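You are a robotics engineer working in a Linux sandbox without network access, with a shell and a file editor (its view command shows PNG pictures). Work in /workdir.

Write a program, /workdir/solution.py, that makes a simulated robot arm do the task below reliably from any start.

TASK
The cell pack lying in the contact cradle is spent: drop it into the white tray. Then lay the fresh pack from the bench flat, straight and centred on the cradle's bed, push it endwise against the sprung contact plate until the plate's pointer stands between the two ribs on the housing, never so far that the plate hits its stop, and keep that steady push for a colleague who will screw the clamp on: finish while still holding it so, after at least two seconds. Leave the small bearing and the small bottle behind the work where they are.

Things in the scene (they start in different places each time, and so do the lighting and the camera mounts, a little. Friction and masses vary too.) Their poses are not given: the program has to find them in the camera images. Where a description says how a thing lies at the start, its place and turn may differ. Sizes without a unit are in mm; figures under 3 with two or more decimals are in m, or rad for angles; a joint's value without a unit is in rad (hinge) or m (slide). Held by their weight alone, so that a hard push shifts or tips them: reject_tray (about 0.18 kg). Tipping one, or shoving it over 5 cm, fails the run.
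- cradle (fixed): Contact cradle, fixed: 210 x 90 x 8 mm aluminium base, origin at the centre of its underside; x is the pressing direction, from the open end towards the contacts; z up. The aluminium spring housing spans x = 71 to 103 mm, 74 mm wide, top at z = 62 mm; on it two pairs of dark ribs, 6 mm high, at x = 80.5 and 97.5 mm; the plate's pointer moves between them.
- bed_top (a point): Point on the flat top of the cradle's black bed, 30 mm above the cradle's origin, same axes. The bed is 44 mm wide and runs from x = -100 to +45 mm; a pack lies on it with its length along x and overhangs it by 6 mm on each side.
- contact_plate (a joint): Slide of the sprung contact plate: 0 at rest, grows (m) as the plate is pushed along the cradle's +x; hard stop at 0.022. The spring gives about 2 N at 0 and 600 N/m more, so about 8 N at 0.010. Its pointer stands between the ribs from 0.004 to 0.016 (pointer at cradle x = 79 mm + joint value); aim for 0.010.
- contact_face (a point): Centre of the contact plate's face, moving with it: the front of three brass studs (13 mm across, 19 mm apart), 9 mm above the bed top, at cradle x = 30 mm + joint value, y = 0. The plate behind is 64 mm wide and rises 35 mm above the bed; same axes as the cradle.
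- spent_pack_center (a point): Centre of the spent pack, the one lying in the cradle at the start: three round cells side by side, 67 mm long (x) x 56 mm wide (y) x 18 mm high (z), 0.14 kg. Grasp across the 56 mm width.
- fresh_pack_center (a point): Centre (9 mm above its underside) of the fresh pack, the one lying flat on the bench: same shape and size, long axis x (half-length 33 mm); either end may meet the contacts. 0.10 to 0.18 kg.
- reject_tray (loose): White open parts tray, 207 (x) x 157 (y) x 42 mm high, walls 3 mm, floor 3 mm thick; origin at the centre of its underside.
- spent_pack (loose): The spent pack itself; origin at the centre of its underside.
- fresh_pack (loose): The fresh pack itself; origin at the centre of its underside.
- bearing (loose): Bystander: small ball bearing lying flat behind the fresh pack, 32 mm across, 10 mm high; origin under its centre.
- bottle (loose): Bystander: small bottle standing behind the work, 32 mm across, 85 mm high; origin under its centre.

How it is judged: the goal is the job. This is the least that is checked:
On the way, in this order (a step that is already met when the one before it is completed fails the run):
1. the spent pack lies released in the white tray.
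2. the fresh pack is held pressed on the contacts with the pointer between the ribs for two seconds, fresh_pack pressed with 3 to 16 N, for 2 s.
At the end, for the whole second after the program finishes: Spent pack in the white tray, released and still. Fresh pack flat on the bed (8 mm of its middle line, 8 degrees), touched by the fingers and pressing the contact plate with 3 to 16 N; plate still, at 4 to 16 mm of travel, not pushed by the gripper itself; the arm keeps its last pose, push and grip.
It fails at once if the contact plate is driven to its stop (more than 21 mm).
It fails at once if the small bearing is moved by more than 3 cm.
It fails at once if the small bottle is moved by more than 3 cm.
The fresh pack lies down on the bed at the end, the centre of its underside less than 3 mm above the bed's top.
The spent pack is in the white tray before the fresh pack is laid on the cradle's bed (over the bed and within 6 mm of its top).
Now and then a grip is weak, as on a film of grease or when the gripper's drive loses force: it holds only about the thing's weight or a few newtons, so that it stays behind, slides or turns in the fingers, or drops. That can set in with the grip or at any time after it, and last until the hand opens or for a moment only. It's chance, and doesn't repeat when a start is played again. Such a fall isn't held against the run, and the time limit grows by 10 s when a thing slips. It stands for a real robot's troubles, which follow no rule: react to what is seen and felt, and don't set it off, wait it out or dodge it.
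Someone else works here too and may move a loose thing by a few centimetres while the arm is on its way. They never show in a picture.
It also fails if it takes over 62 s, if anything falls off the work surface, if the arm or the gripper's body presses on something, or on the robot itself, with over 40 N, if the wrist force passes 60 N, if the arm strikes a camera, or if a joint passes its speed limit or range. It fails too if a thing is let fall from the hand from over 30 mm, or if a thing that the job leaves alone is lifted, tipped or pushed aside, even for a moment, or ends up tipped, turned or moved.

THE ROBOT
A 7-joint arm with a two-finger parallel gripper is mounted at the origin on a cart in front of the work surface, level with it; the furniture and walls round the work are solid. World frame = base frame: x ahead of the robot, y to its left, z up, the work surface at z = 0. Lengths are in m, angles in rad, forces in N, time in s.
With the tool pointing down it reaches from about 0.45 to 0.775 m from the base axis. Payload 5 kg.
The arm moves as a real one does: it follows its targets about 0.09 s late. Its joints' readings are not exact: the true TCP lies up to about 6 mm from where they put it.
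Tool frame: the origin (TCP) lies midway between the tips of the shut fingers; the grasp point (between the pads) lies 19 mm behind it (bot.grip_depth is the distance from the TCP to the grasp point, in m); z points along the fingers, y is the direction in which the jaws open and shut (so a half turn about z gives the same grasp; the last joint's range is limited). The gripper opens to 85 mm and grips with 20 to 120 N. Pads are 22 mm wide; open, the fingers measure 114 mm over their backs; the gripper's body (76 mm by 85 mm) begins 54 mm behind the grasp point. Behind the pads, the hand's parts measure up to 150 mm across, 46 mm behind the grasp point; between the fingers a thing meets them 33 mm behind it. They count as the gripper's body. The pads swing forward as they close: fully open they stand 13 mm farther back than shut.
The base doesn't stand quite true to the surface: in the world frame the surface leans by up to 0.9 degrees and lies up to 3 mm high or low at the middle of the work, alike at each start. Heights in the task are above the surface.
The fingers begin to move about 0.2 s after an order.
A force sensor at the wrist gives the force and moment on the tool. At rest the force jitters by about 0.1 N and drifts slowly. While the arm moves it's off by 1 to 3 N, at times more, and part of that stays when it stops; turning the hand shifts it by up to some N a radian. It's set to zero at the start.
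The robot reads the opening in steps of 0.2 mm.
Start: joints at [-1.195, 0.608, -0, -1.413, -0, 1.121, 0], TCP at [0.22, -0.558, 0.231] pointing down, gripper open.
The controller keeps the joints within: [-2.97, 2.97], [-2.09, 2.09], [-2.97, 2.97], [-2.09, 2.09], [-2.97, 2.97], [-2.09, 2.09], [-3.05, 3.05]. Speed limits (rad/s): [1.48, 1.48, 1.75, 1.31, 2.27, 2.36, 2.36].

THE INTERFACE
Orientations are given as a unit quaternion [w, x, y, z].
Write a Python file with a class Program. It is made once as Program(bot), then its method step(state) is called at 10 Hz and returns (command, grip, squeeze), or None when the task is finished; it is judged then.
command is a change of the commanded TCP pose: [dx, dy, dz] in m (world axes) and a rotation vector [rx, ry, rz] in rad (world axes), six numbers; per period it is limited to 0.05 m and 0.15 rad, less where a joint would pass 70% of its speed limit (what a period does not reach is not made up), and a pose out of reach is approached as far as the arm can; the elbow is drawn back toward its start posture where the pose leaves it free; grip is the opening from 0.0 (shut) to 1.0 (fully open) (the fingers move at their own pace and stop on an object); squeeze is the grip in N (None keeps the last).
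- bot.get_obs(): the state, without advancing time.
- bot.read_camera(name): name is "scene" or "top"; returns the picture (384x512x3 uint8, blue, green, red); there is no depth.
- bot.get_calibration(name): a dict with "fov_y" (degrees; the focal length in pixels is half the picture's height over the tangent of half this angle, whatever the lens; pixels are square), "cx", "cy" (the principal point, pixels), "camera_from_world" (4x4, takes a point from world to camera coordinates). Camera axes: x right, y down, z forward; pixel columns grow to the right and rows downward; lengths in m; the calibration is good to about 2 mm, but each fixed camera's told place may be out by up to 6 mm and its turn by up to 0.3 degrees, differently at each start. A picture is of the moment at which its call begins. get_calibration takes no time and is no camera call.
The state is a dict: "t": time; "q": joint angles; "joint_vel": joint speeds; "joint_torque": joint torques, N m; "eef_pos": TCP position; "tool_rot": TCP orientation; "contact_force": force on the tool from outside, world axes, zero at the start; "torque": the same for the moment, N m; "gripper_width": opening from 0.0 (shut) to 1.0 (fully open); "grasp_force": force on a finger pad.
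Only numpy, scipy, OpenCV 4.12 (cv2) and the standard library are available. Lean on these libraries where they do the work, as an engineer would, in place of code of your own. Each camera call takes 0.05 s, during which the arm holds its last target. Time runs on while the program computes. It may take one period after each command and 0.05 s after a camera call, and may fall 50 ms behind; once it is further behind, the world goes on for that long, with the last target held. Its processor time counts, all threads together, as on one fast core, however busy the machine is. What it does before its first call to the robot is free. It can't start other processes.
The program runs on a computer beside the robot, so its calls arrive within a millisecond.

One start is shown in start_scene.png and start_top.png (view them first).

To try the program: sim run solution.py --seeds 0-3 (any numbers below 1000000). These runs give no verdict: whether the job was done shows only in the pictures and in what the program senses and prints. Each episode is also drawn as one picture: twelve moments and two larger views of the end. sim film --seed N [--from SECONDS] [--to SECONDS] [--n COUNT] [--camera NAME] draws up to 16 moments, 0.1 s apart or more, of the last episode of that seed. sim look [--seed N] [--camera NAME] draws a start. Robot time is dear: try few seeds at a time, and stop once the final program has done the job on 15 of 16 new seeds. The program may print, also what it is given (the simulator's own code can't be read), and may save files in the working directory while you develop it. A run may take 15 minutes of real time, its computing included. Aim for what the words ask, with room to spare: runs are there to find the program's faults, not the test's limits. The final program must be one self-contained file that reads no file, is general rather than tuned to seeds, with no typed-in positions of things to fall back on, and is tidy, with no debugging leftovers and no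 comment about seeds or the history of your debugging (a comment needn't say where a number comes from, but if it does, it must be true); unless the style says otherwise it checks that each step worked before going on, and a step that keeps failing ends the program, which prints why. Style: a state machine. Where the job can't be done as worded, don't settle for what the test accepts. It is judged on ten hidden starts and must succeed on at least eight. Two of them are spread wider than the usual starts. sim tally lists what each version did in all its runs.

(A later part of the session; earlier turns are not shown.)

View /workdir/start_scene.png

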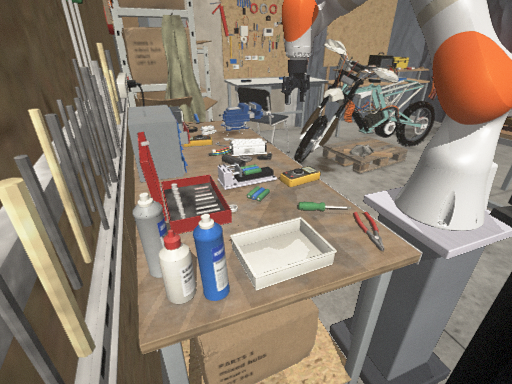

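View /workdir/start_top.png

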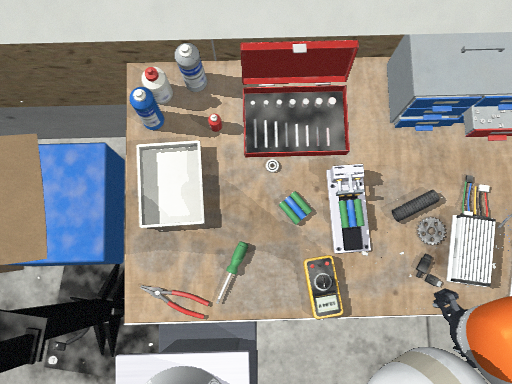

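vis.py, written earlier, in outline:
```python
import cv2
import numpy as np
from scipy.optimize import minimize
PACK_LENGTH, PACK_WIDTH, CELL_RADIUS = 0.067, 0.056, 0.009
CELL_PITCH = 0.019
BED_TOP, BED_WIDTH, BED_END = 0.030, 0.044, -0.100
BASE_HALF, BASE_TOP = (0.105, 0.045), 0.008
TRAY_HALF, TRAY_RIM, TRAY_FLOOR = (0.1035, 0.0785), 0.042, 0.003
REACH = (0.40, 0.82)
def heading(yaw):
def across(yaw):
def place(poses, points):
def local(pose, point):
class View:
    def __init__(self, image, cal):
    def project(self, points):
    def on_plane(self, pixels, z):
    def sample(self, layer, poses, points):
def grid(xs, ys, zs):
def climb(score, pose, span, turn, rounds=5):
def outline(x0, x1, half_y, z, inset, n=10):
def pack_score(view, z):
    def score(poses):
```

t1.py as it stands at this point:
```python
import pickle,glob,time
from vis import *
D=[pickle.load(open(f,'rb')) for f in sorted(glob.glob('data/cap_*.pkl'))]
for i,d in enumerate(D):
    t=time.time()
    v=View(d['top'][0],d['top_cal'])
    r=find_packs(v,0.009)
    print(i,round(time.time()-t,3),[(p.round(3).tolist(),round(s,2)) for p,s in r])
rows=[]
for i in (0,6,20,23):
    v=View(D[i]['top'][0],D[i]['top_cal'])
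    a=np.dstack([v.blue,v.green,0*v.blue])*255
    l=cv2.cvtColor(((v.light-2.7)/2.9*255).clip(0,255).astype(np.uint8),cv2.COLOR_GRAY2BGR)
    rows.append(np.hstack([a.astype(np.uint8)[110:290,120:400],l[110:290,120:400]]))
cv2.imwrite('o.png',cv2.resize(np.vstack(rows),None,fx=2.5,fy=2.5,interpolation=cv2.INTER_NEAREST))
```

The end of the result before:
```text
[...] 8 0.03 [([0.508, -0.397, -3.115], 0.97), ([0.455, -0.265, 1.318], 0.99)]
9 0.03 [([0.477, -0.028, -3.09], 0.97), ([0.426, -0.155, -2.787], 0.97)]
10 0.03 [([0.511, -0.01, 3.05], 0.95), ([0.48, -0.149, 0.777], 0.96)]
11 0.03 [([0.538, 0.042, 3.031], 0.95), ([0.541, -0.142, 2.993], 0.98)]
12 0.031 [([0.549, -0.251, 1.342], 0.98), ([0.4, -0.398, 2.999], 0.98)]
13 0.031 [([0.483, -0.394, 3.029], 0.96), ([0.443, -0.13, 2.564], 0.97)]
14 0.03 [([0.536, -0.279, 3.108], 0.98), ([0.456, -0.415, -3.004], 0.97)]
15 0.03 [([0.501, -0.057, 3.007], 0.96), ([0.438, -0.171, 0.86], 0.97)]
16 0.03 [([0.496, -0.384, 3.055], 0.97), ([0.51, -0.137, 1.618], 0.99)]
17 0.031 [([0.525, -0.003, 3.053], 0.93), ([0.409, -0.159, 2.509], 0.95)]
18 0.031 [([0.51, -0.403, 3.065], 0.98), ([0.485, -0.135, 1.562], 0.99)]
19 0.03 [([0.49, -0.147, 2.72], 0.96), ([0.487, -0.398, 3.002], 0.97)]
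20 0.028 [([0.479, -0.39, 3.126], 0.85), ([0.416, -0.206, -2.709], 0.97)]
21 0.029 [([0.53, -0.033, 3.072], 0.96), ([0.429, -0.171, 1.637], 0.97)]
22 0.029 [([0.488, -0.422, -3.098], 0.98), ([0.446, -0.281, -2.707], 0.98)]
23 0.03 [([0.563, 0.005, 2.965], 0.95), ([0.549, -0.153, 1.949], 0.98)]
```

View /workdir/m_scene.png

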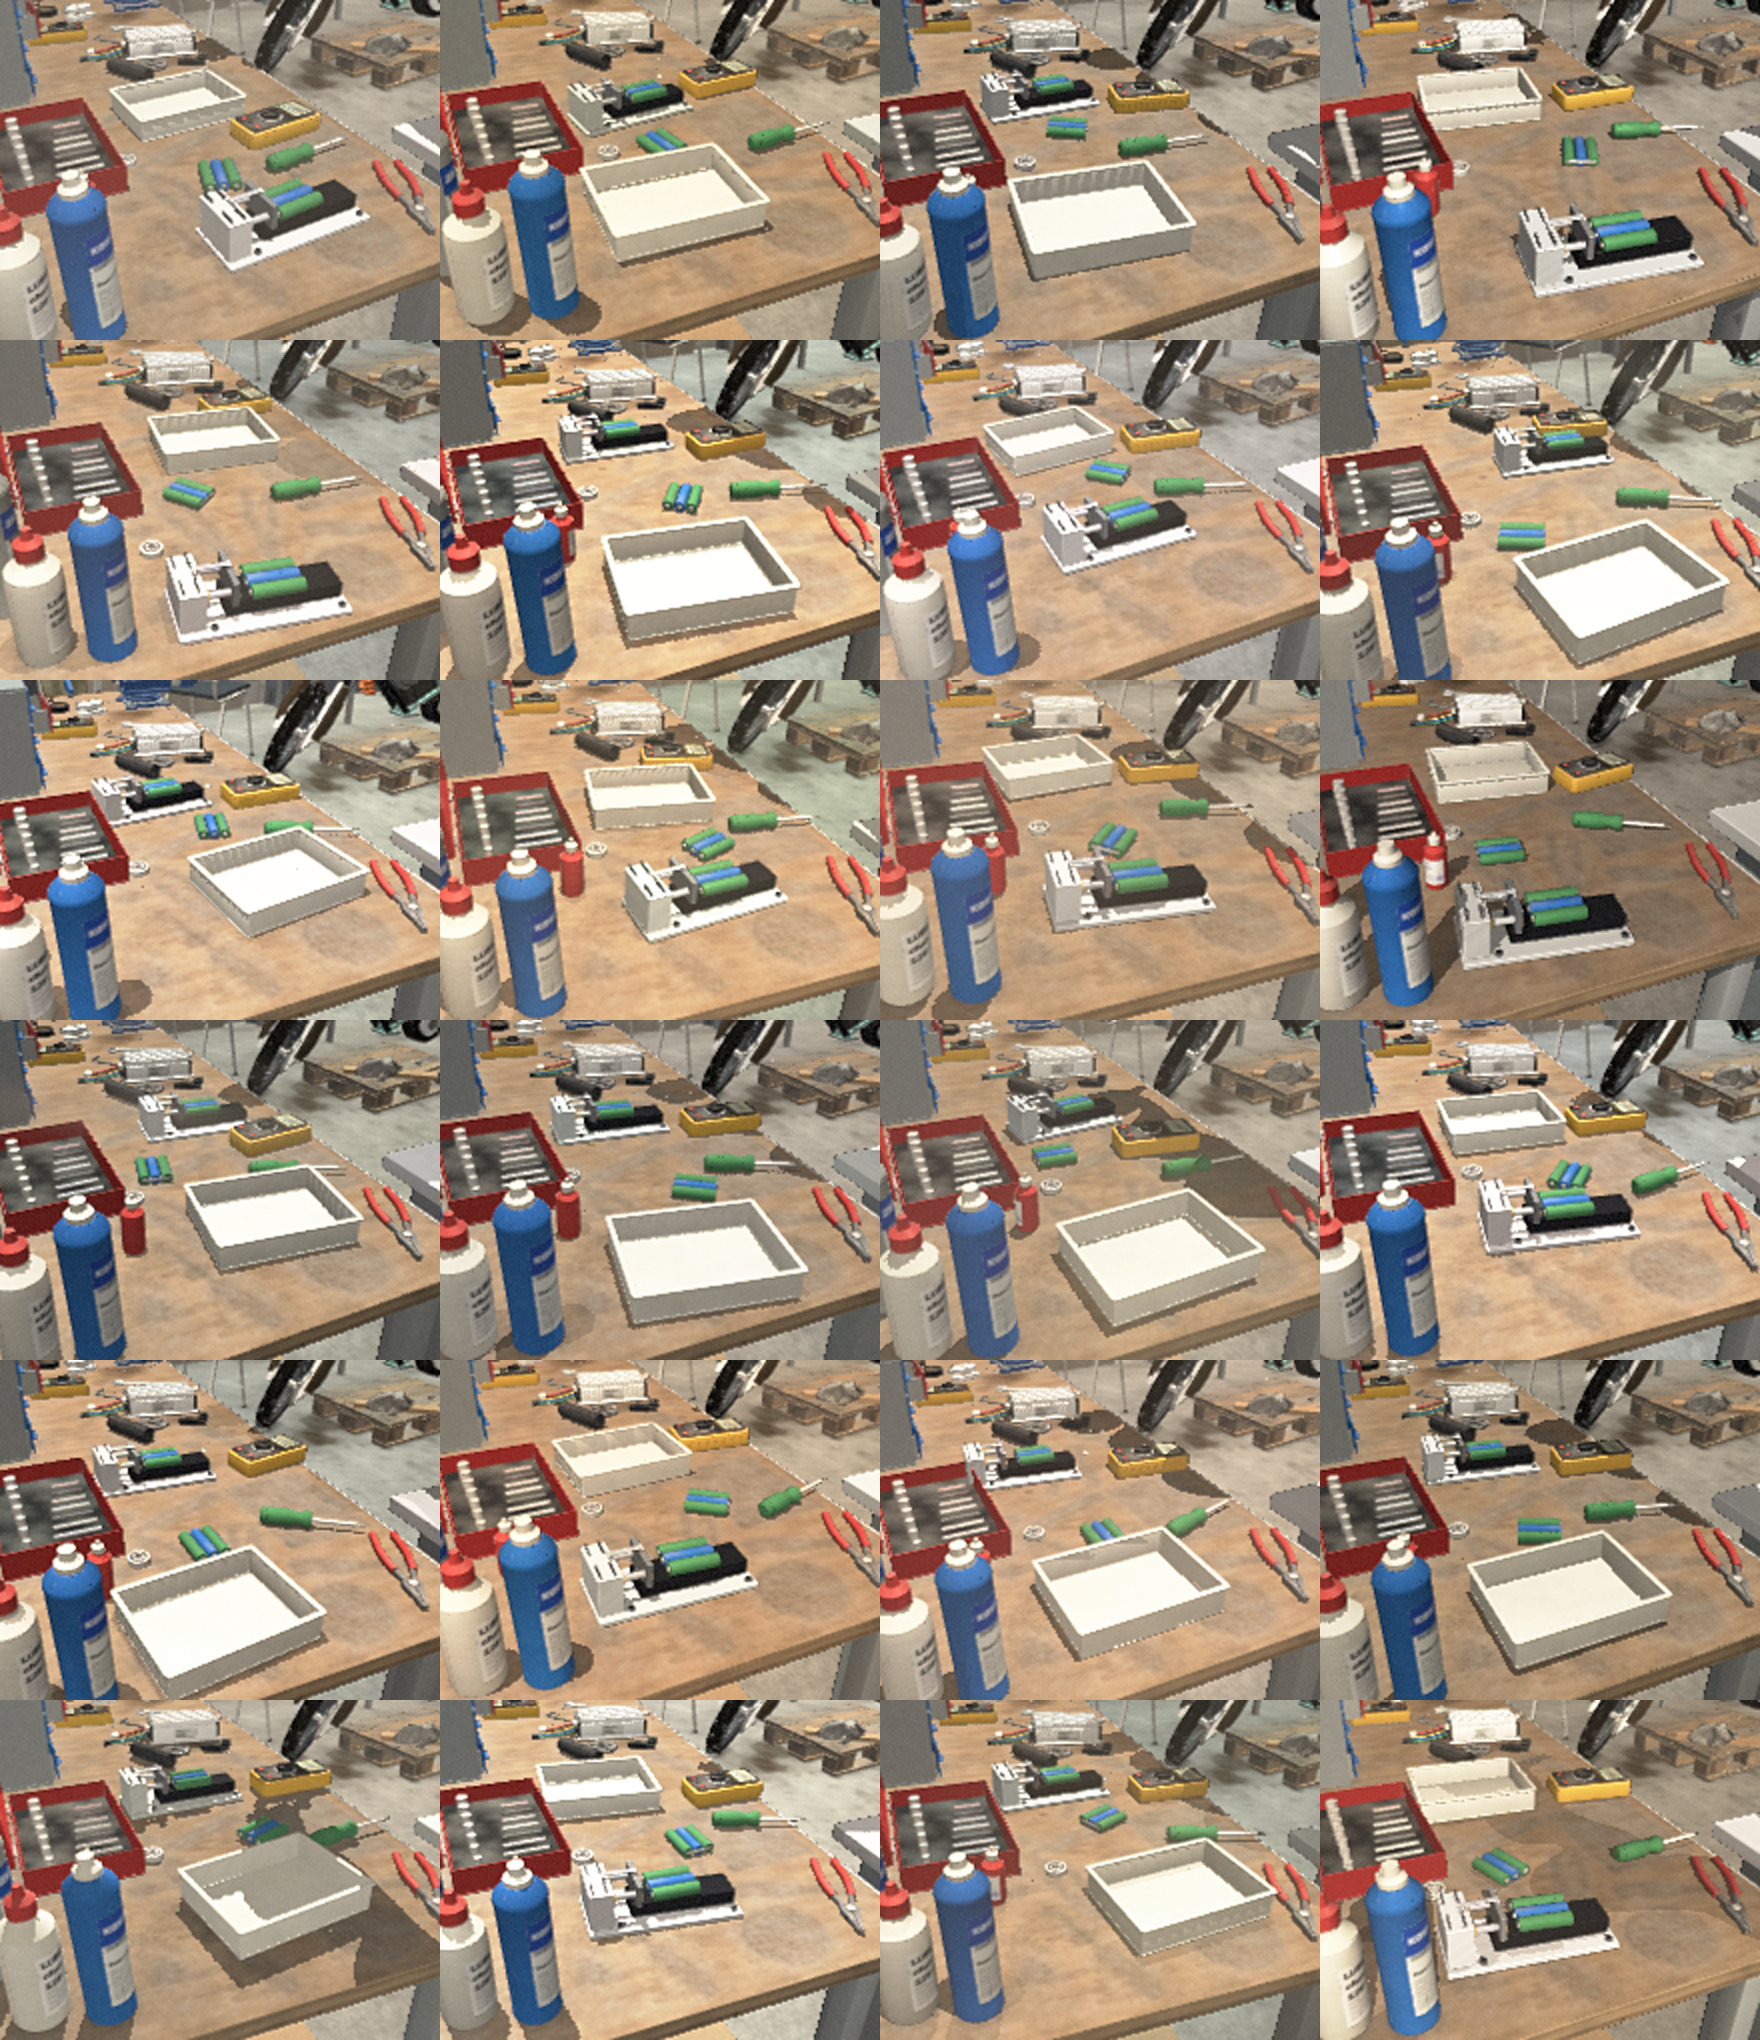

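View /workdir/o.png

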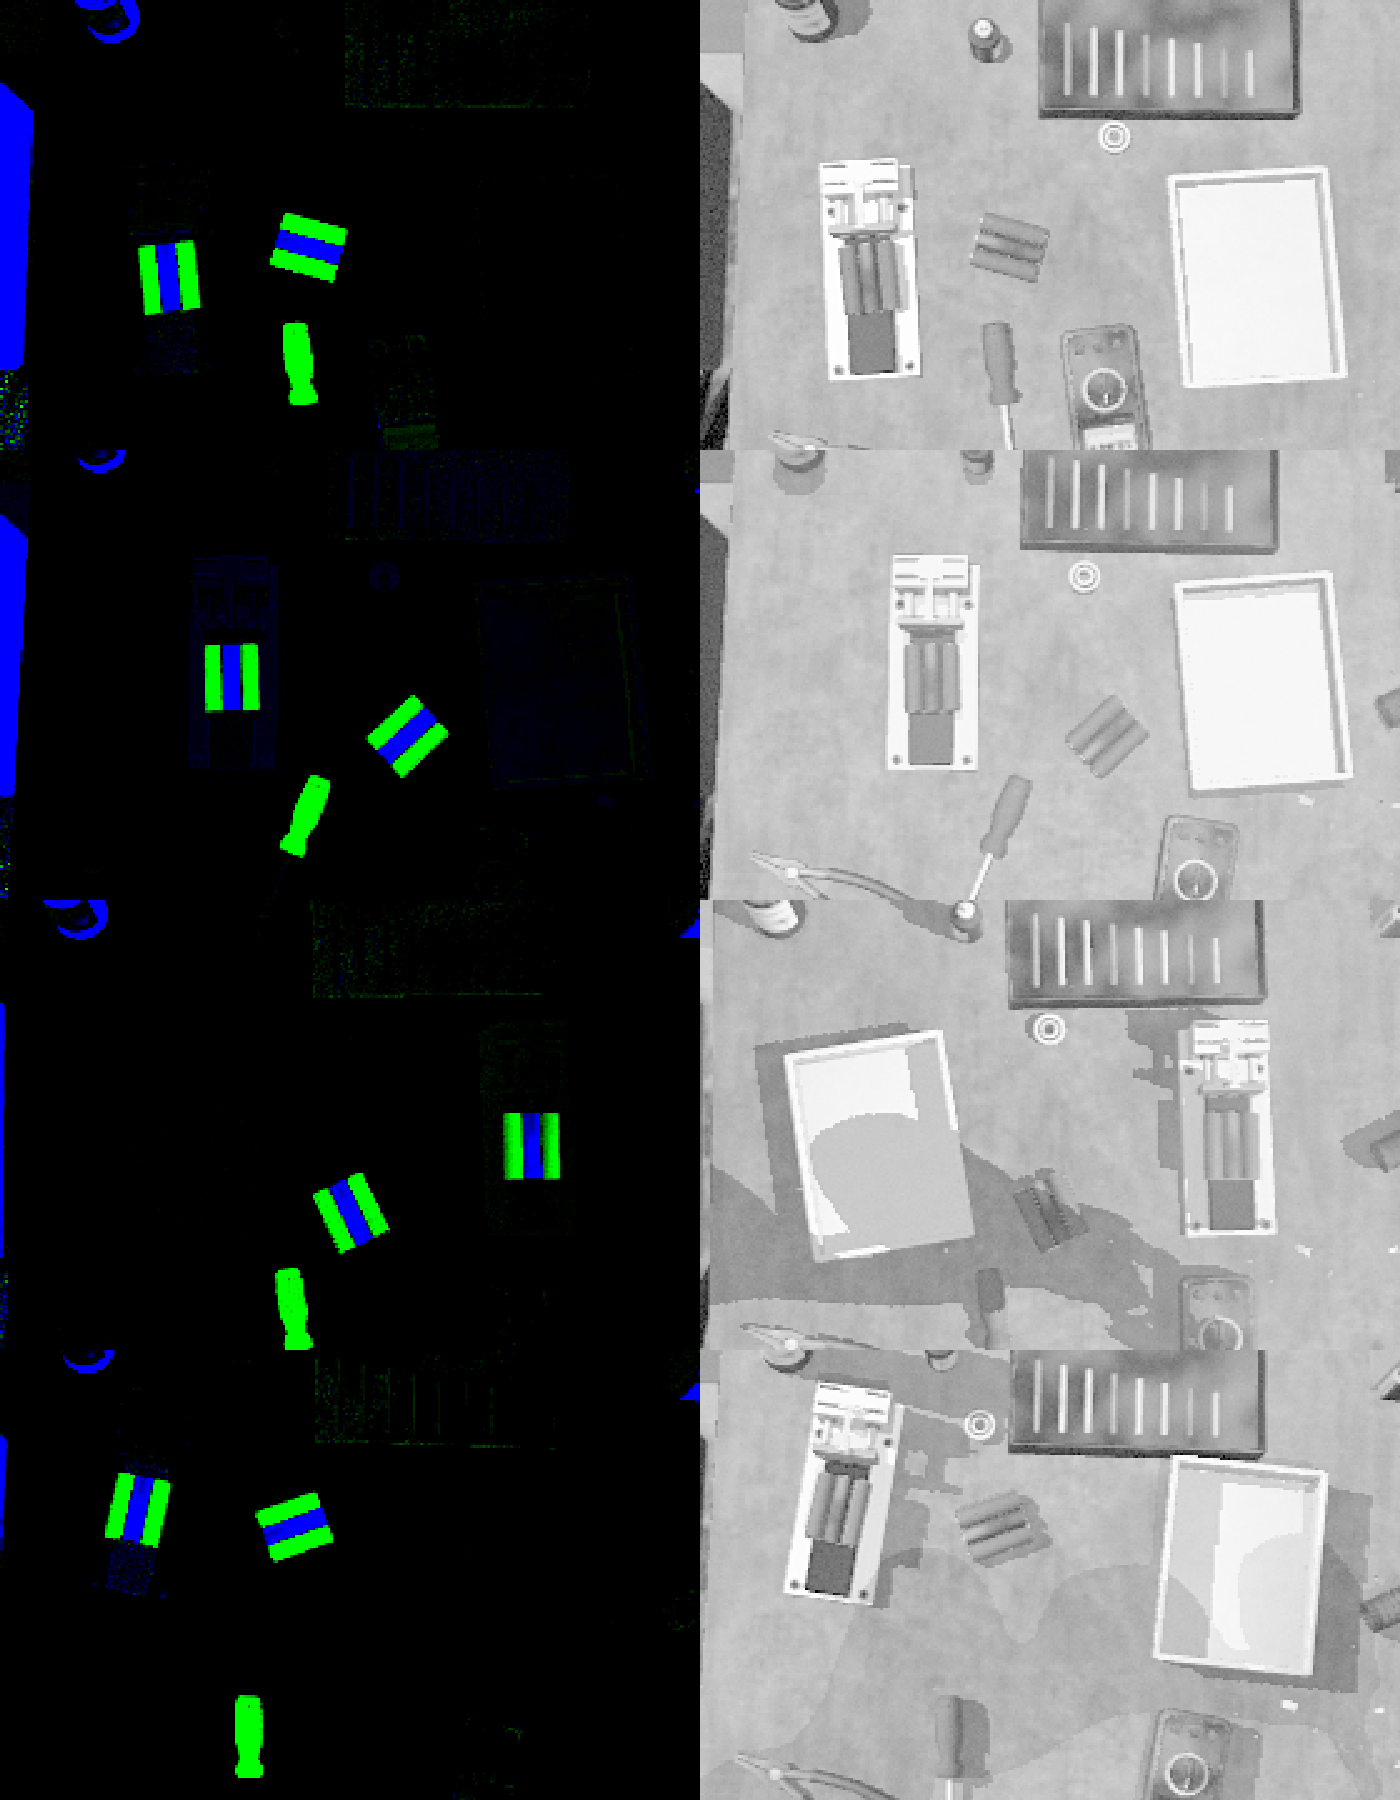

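```bash
cd /workdir; cat > vis.py <<'E'
import cv2
import numpy as np
from scipy.spatial.transform import Rotation

# Sizes from the task description, in m.
PACK_LENGTH, PACK_WIDTH, CELL_RADIUS = 0.067, 0.056, 0.009
BASE_LENGTH, BASE_WIDTH, BASE_TOP = 0.210, 0.090, 0.008
BED_REAR, BED_FRONT, BED_WIDTH, BED_TOP = -0.100, 0.045, 0.044, 0.030
TRAY_LENGTH, TRAY_WIDTH, TRAY_RIM, TRAY_FLOOR = 0.207, 0.157, 0.042, 0.003
SEARCH_RADII = (0.36, 0.80)

UP = np.array([0.0, 0.0, 1.0])


def heading(yaw):
    return np.array([np.cos(yaw), np.sin(yaw), 0.0])


def across(yaw):
    return heading(yaw + np.pi / 2)


def grid(xs, ys, zs):
    return np.stack(np.meshgrid(xs, ys, zs), axis=-1).reshape(-1, 3)


def place(poses, points):
    """World positions (n, m, 3) of m body points under n flat poses (x, y, yaw)."""
    x, y, yaw = np.atleast_2d(poses).T[:, :, None]
    px, py, pz = np.atleast_2d(points).T
    c, s = np.cos(yaw), np.sin(yaw)
    return np.stack([x + c * px - s * py, y + s * px + c * py, pz + 0 * x], axis=-1)


def local(pose, point):
    """A world point's x and y in the frame of a flat pose."""
    offset = np.array([point[0] - pose[0], point[1] - pose[1], 0.0])
    return np.array([offset @ heading(pose[2]), offset @ across(pose[2])])


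def outline(length, width, z, inset):
    """Points along the sides of a level rectangle, drawn in by inset."""
    spread = np.linspace(-0.42, 0.42, 10)
    x, y = length / 2 - inset, width / 2 - inset
    return np.vstack([grid(spread * length, [-y, y], [z]), grid([-x, x], spread * width, [z])])


def climb(score, pose, span, turn, rounds):
    """The best-scoring flat pose near a guess and its score, by ever finer grids."""
    steps = np.linspace(-1, 1, 7)
    for _ in range(rounds):
        poses = pose + grid(steps * span, steps * span, steps * turn)
        values = score(poses)
        pose = poses[values.argmax()]
        span, turn = 0.45 * span, 0.45 * turn
    return pose, float(values.max())


class View:
    """One picture with its camera model and colour layers that shadows hardly change."""

    def __init__(self, image, calibration):
        focal = image.shape[0] / 2 / np.tan(np.radians(calibration["fov_y"]) / 2)
        intrinsics = np.array([[focal, 0, calibration["cx"]], [0, focal, calibration["cy"]], [0, 0, 1]])
        extrinsics = np.asarray(calibration["camera_from_world"])
        self.matrix = intrinsics @ extrinsics[:3]
        self.eye = np.linalg.inv(extrinsics)[:3, 3]
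        b, g, r = cv2.split(cv2.GaussianBlur(image.astype(np.float32), (0, 0), 0.6))
        total = b + g + r + 30
        self.green = np.clip((g - np.maximum(r, b)) / total / 0.10 - 0.2, 0, 1)
        self.blue = np.clip((b - np.maximum(r, g)) / total / 0.12 - 0.2, 0, 1)
        self.light = np.log(np.minimum(np.minimum(b, g), r) + 15)

    def project(self, points):
        homogeneous = points @ self.matrix[:, :3].T + self.matrix[:, 3]
        return homogeneous[..., :2] / homogeneous[..., 2:]

    def on_plane(self, pixels, z):
        """World x and y of pixels that show a level plane at height z."""
        m = self.matrix
        to_image = np.column_stack([m[:, 0], m[:, 1], m[:, 2] * z + m[:, 3]])
        pixels = np.asarray(pixels, float).reshape(-1, 1, 2)
        return cv2.perspectiveTransform(pixels, np.linalg.inv(to_image))[:, 0]

    def sample(self, layer, poses, points):
        pixels = self.project(place(poses, points)).astype(np.float32)
        return cv2.remap(layer, pixels, None, cv2.INTER_LINEAR, borderMode=cv2.BORDER_REPLICATE)

    def contrast(self, layer, poses, high, low, cap=1.0):
        """Mean step of a layer between paired body points, for each pose."""
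        step = self.sample(layer, poses, high) - self.sample(layer, poses, low)
        return np.tanh(step / cap).mean(axis=1)


def fit_pack(view, guess, floor):
    """Pose and match (0 to 1) of a green-blue-green pack lying at height floor."""
    z = floor + CELL_RADIUS
    cells = view.green + view.blue
    body = [outline(PACK_LENGTH, PACK_WIDTH, z, inset) for inset in (0.002, -0.002)]
    middle = [outline(PACK_LENGTH, PACK_WIDTH / 3, z, inset) for inset in (0.002, -0.002)]
    pose, _ = climb(lambda p: view.contrast(cells, p, *body) + view.contrast(view.blue, p, *middle),
                    guess, 0.004, 0.1, 4)
    along = np.linspace(-0.4, 0.4, 9) * PACK_LENGTH
    stripes = ((view.green, -PACK_WIDTH / 3), (view.blue, 0.0), (view.green, PACK_WIDTH / 3))
    return pose, min(view.sample(layer, pose, grid(along, [y], [z])).mean() for layer, y in stripes)


def find_packs(view):
    """Poses of all packs in plain sight, taken to lie on the bench."""
    count, labels, stats, _ = cv2.connectedComponentsWithStats((view.blue > 0.5).astype(np.uint8))
    packs = []
    for label in range(1, count):
        if not 60 < stats[label, cv2.CC_STAT_AREA] < 450:
            continue
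        points = view.on_plane(np.argwhere(labels == label)[:, ::-1], CELL_RADIUS)
        centre = points.mean(axis=0)
        if SEARCH_RADII[0] < np.hypot(*centre) < SEARCH_RADII[1]:
            axis = np.linalg.eigh(np.cov(points.T))[1][:, 1]
            pose, match = fit_pack(view, np.array([*centre, np.arctan2(axis[1], axis[0])]), 0.0)
            if match > 0.5:
                packs.append(pose)
    return packs


def raise_pack(view, pose, floor):
    """The pose of a pack found on the bench, given that it really lies at height floor."""
    pixel = view.project(np.array([pose[0], pose[1], CELL_RADIUS]))
    guess = np.array([*view.on_plane(pixel, floor + CELL_RADIUS)[0], pose[2]])
    return fit_pack(view, guess, floor)[0]


def fit_cradle(view, guess):
    """Pose and score of the cradle near a guess: a bright base round a black bed."""
    eye = local(guess, view.eye)
    base_x, bed_x = np.linspace(-0.098, 0.025, 16), np.linspace(-0.085, -0.060, 6)

    def probes(gap):
        """Points just off the edges, on their bright side if gap is positive."""
        rows = [grid([-BASE_LENGTH / 2 + gap], [-0.040, -0.032, 0.032, 0.040], [BASE_TOP / 2]),
                grid([BED_REAR - gap], np.linspace(-0.015, 0.015, 6),
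                     [BASE_TOP if eye[0] < BED_REAR else BED_TOP])]
        for side in (-1, 1):
            flank_seen = side * eye[1] > BED_WIDTH / 2
            rows.append(grid(base_x, [side * (BASE_WIDTH / 2 - gap)], [BASE_TOP / 2]))
            rows.append(grid(bed_x, [side * (BED_WIDTH / 2 + gap)], [BASE_TOP if flank_seen else BED_TOP]))
        return np.vstack(rows)

    pose = guess
    for gap, span, turn, rounds in ((0.004, 0.025, 0.15, 3), (0.002, 0.004, 0.04, 4)):
        bright, dark = probes(gap), probes(-gap)
        pose, value = climb(lambda p: view.contrast(view.light, p, bright, dark), pose, span, turn, rounds)
    return pose, value


def find_cradle(view, packs):
    """The cradle's pose, looked for under each pack in both directions, or None."""
    fits = []
    for pack in packs:
        x, y, yaw = raise_pack(view, pack, BED_TOP)
        for direction in (yaw, yaw + np.pi):
            ahead = 0.015 * heading(direction)
            fits.append(fit_cradle(view, np.array([x + ahead[0], y + ahead[1], direction])))
    return sorted(fits, key=lambda fit: -fit[1])


def fit_tray(view, guess, span):
    """Pose and score of the tray's bright rim near a guess."""
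    rim, outside = (outline(TRAY_LENGTH, TRAY_WIDTH, TRAY_RIM, inset) for inset in (0.002, -0.006))
    return climb(lambda p: view.contrast(view.light, p, rim, outside, 0.4), guess, span, 0.15, 4)


def find_tray(view):
    """The tray's pose, looked for wherever the arm reaches and the camera sees, or None."""
    ticks = np.arange(-SEARCH_RADII[1], SEARCH_RADII[1], 0.015)
    poses = grid(ticks[ticks > 0], ticks, np.arange(0, np.pi, np.pi / 12))
    radius = np.hypot(poses[:, 0], poses[:, 1])
    poses = poses[(radius > SEARCH_RADII[0]) & (radius < SEARCH_RADII[1])]
    inside, outside = (outline(TRAY_LENGTH, TRAY_WIDTH, TRAY_RIM, inset)[::2] for inset in (0.016, -0.018))
    values = np.concatenate([view.contrast(view.light, part, inside, outside, 0.4)
                             for part in np.array_split(poses, 8)])
    fits = [fit_tray(view, pose, 0.015) for pose in poses[np.argsort(-values)[:8]]]
    return sorted(fits, key=lambda fit: -fit[1]), np.sort(values)[-1]
E
sed -i 's/for inset in (0.016, -0.018))/for inset in (0.016, -0.018))/; s/TRAY_RIM, inset)\[::2\]/TRAY_RIM, inset)[::3]/' vis.py
cat > t1.py <<'E'
import pickle,glob,time
from vis import *
cv2.setNumThreads(1)
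D=[pickle.load(open(f,'rb')) for f in sorted(glob.glob('data/cap_*.pkl'))]
ims=[]
def draw(im,v,pose,l,w,z,c,k,o,x0=0):
    p=v.project(place(pose,[[x0-l/2,-w/2,z],[x0+l/2,-w/2,z],[x0+l/2,w/2,z],[x0-l/2,w/2,z]])[0])
    cv2.polylines(im,[(((p-o+.5)*k-.5)*16).astype(np.int32)],True,c,1,cv2.LINE_AA,4)
for i,d in enumerate(D):
    t=time.process_time()
    v=View(d['top'][0],d['top_cal']); s=View(d['scene'][0],d['scene_cal'])
    r=find_packs(v);t1=time.process_time()
    c=find_cradle(v,r);t2=time.process_time()
    tr,cv=find_tray(v);t3=time.process_time()
    sp=min(r,key=lambda p:np.linalg.norm(local(c[0][0],p)))
    fp=max(r,key=lambda p:np.linalg.norm(local(c[0][0],p)))
    sp=raise_pack(v,sp,BED_TOP)
    ts=fit_tray(s,tr[0][0],0.02); fs=fit_pack(s,fp,0); fs=fit_pack(s,fs[0],0);ss=fit_pack(s,sp,BED_TOP);ss=fit_pack(s,ss[0],BED_TOP)
    v2=View(d['top'][1],d['top_cal']); c2=fit_cradle(v2,c[0][0]+[.003,.002,.03])
    print(i,np.round([t1-t,t2-t1,t3-t2],2),len(r),'cr',c[0][0].round(3),np.round([x[1] for x in c[:2]],2),'sp',(local(c[0][0],sp)*1e3).round(1),round(np.degrees((sp[2]-c[0][0][2]+np.pi/2)%np.pi-np.pi/2),1),
      'tr',tr[0][0].round(3),round(tr[0][1],2),round(cv,2),'scn',((ts[0]-tr[0][0])[:2]*1e3).round(),round(ts[1],2),((fs[0]-fp)[:2]*1e3).round(),round(fs[1],2),((ss[0]-sp)[:2]*1e3).round(),round(ss[1],2))
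    k=2;o=np.array([110,120])
    im=cv2.resize(d['top'][0][120:300,110:410],None,fx=k,fy=k,interpolation=cv2.INTER_CUBIC)
    draw(im,v,c[0][0],.21,.09,.008,(0,0,255),k,o);draw(im,v,c[0][0],.145,.044,.03,(0,255,255),k,o,-.0275)
    draw(im,v,tr[0][0],.207,.157,.042,(255,0,255),k,o);draw(im,v,fp,.067,.056,.009,(0,0,255),k,o);draw(im,v,sp,.067,.056,.039,(0,0,255),k,o)
    ims.append(im)
cv2.imwrite('o.png',np.vstack([np.hstack(ims[4*i:4*i+4]) for i in range(6)]))
E
OMP_NUM_THREADS=1 python3 t1.py
```

View /workdir/o.png

```text
0 [0.21 0.1  0.23] 2 cr [0.474 0.005 0.073] [0.58 0.35] sp [-9.  -2.7] 2.6 tr [ 0.468 -0.371  0.067] 0.91 0.88 scn [-9.  1.] 0.62 [-10.  -3.] 0.81 [-1.  2.] 0.65
1 [0.06 0.1  0.21] 2 cr [ 0.487 -0.311  0.129] [0.54 0.42] sp [-26.1   2.1] -0.1 tr [ 0.539 -0.027  3.118] 0.9 0.9 scn [15.  5.] 0.65 [14. -3.] 0.86 [10. -1.] 0.51
2 [0.04 0.1  0.19] 2 cr [ 0.491 -0.405  0.018] [0.52 0.43] sp [-24.3   0.3] 0.2 tr [ 0.542 -0.032 -0.1  ] 0.88 0.85 scn [ 6. 12.] 0.82 [-0.  0.] 0.78 [-3. -5.] 0.64
3 [0.04 0.1  0.19] 2 cr [0.498 0.05  6.163] [0.54 0.38] sp [-14.6   0.7] -0.6 tr [ 0.515 -0.4    3.003] 0.94 0.8 scn [ 1. 24.] 0.64 [ 1. 13.] 0.95 [-3. 11.] 0.97
4 [0.05 0.1  0.18] 2 cr [0.548 0.07  6.158] [0.55 0.43] sp [-17.2   1.9] -0.8 tr [ 0.438 -0.327 -0.105] 0.85 0.86 scn [ 5. -7.] 0.68 [  4. -11.] 0.79 [ 1. -2.] 0.87
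5 [0.05 0.09 0.18] 2 cr [ 0.485 -0.417  6.212] [0.49 0.35] sp [-8.7  1.7] 0.5 tr [0.534 0.019 3.002] 0.82 0.76 scn [8. 4.] 0.78 [ 2. -8.] 0.71 [5. 9.] 0.0
6 [0.04 0.09 0.17] 2 cr [ 0.504 -0.077  0.021] [0.49 0.32] sp [-16.  -1.] 1.1 tr [ 0.494 -0.405  0.099] 0.88 0.72 scn [3. 2.] 0.6 [ 0. -4.] 0.84 [1. 0.] 0.91
7 [0.04 0.09 0.18] 2 cr [ 0.401 -0.356  6.2  ] [0.54 0.42] sp [-19.1  -0.5] -1.8 tr [0.484 0.029 0.102] 0.89 0.87 scn [ 1. 11.] 0.78 [-4.  3.] 0.81 [-9.  0.] 0.5
8 [0.05 0.09 0.19] 2 cr [ 0.523 -0.392  0.079] [0.56 0.44] sp [-18.3   0.5] -3.7 tr [ 0.442 -0.062  0.124] 0.91 0.76 scn [-4. 10.] 0.71 [-9. -0.] 0.88 [-12.  -3.] 0.56
9 [0.05 0.11 0.19] 2 cr [ 0.488 -0.032  0.099] [0.53 0.39] sp [-13.7   3.1] -2.8 tr [ 0.467 -0.322 -0.145] 0.9 0.88 scn [6. 5.] 0.69 [3. 3.] 0.64 [2. 4.] 0.69
10 [0.05 0.1  0.18] 2 cr [ 0.516 -0.016  6.172] [0.48 0.33] sp [-9.8  2. ] 1.1 tr [ 0.505 -0.421  0.1  ] 0.88 0.81 scn [-1.  4.] 0.57 [-4.  0.] 0.74 [-2.  4.] 0.76
11 [0.05 0.09 0.18] 2 cr [0.548 0.036 6.147] [0.56 0.41] sp [-15.1  -0.4] 1.0 tr [ 0.479 -0.393  3.024] 0.92 0.82 scn [7. 1.] 0.64 [ 3. -4.] 0.97 [3. 0.] 0.98
12 [0.04 0.09 0.21] 2 cr [ 0.41  -0.392  6.175] [0.52 0.42] sp [-11.5  -2.3] -2.1 tr [ 0.451 -0.048  3.024] 0.87 0.87 scn [4. 4.] 0.79 [-2. -7.] 0.97 [ -4. -11.] 0.44
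13 [0.04 0.09 0.15] 2 cr [ 0.489 -0.389  6.204] [0.45 0.34] sp [-8.2 -0.6] -2.5 tr [ 0.523  0.034 -0.15 ] 0.86 0.83 scn [-4.  6.] 0.84 [-10.  -2.] 0.92 [-2. 12.] 0.0
14 [0.04 0.08 0.15] 2 cr [ 0.469 -0.411  0.103] [0.54 0.39] sp [-15.9   2.4] 1.9 tr [0.507 0.028 0.067] 0.86 0.79 scn [8. 5.] 0.69 [ 2. -3.] 0.66 [-1. -5.] 0.4
15 [0.06 0.09 0.15] 2 cr [ 0.505 -0.063  6.149] [0.46 0.35] sp [-8.8  1.8] 0.1 tr [ 0.485 -0.38   3.097] 0.84 0.76 scn [ 1. 12.] 0.65 [-0.  4.] 0.87 [-1.  2.] 0.94
16 [0.04 0.08 0.16] 2 cr [ 0.504 -0.379  6.235] [0.52 0.39] sp [-11.8  -1. ] -1.8 tr [0.563 0.02  0.106] 0.9 0.78 scn [11. 21.] 0.68 [10.  5.] 0.87 [ 5. 14.] 0.69
17 [0.05 0.09 0.16] 2 cr [ 5.470e-01 -5.000e-03  6.252e+00] [0.55 0.43] sp [-25.5  -1.5] -3.3 tr [ 0.483 -0.341  0.032] 0.89 0.91 scn [12.  0.] 0.64 [ 8. -5.] 0.81 [ 8. -1.] 0.88
18 [0.05 0.09 0.16] 2 cr [ 0.531 -0.401  6.155] [0.57 0.43] sp [-24.5  -0.5] 2.9 tr [0.518 0.002 0.027] 0.86 0.89 scn [12.  8.] 0.68 [3. 2.] 0.61 [-3. -1.] 0.46
19 [0.04 0.09 0.15] 2 cr [ 0.494 -0.397  6.148] [0.52 0.33] sp [-10.    2.8] -0.2 tr [0.528 0.011 0.012] 0.82 0.86 scn [-2. -1.] 0.82 [ -8. -12.] 0.91 [-6.  5.] 0.0
20 [0.04 0.09 0.15] 2 cr [ 0.495 -0.386  6.289] [0.45 0.32] sp [-17.8   1.3] -1.0 tr [ 0.484 -0.038  0.149] 0.93 0.85 scn [1. 8.] 0.68 [-5.  2.] 0.81 [-9. -8.] 0.48
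21 [0.04 0.09 0.15] 2 cr [ 0.539 -0.036  6.159] [0.48 0.33] sp [-13.6  -2.1] 3.4 tr [ 0.516 -0.385  3.025] 0.95 0.69 scn [-4. -7.] 0.65 [-4.  2.] 0.8 [-8. -9.] 0.95
22 [0.04 0.09 0.15] 2 cr [ 0.501 -0.417  0.041] [0.54 0.41] sp [-16.2   1.3] -0.1 tr [ 0.437 -0.03   0.099] 0.9 0.76 scn [ 1. 14.] 0.78 [-8.  7.] 0.72 [-7.  2.] 0.38
23 [0.04 0.09 0.15] 2 cr [ 0.576 -0.     6.166] [0.56 0.39] sp [-18.5   0.1] -3.0 tr [ 0.512 -0.399 -0.094] 0.96 0.85 scn [-1. 14.] 0.58 [-2.  7.] 0.83 [-6.  8.] 0.86
```

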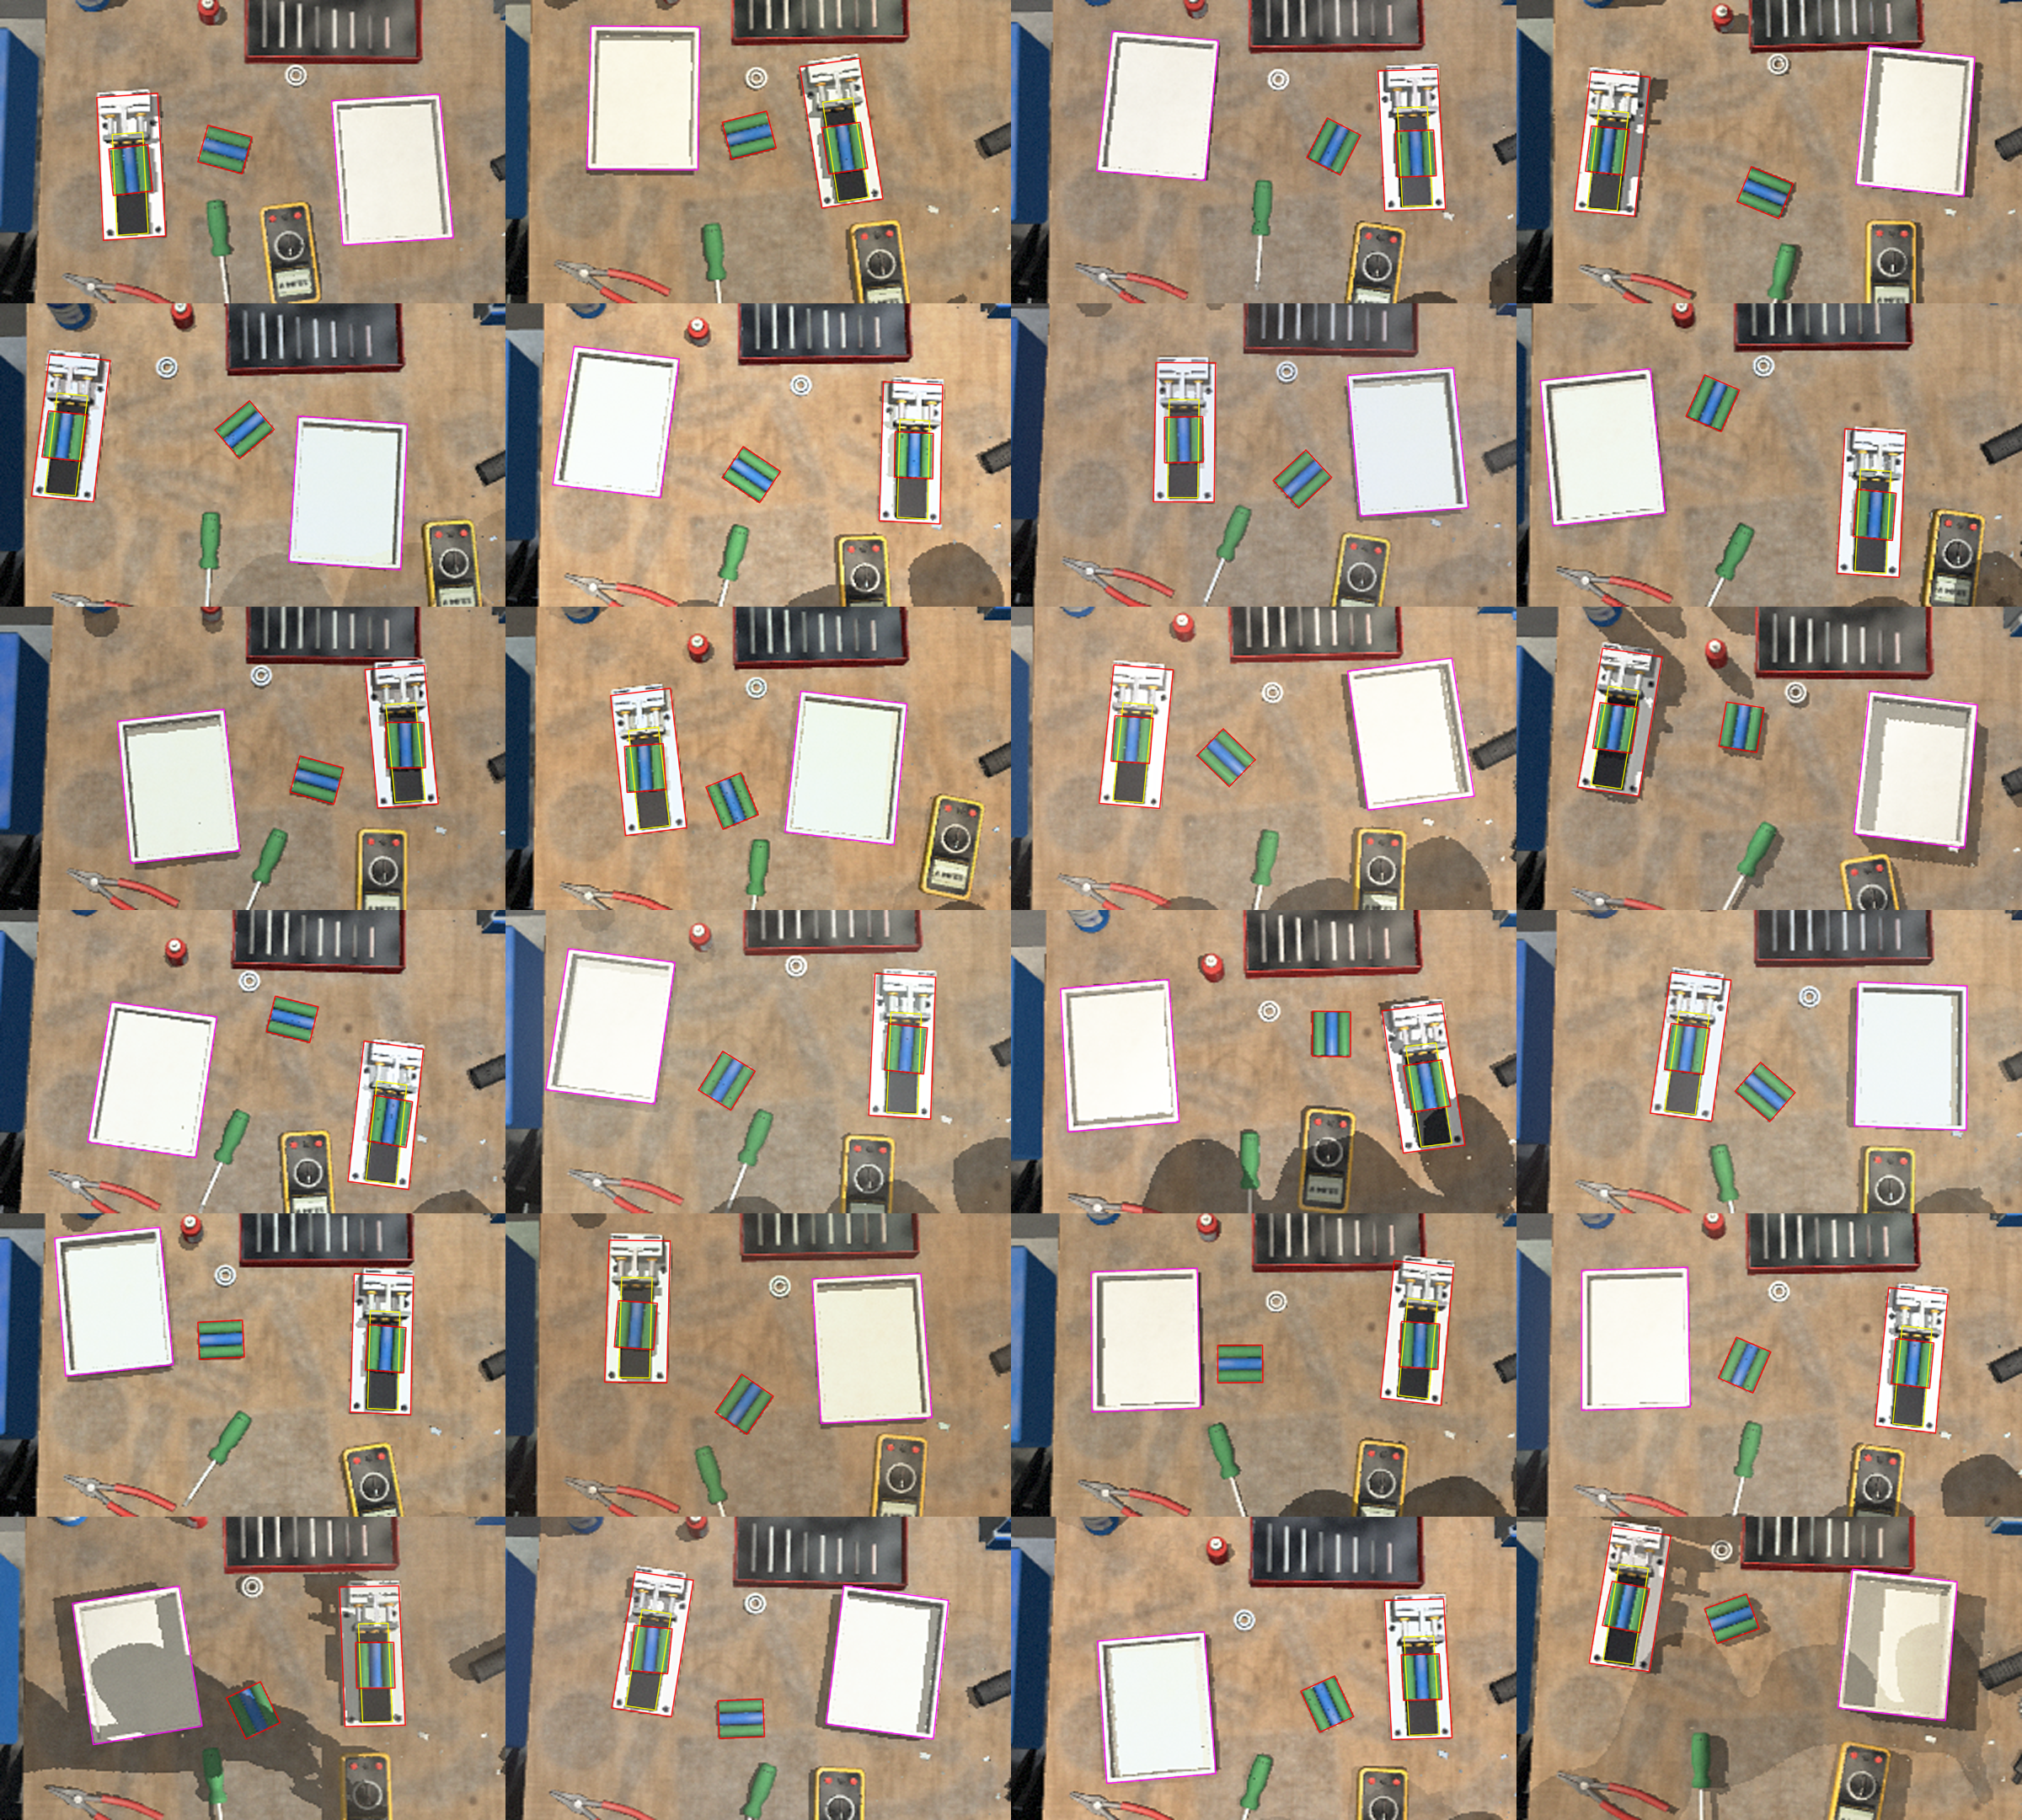

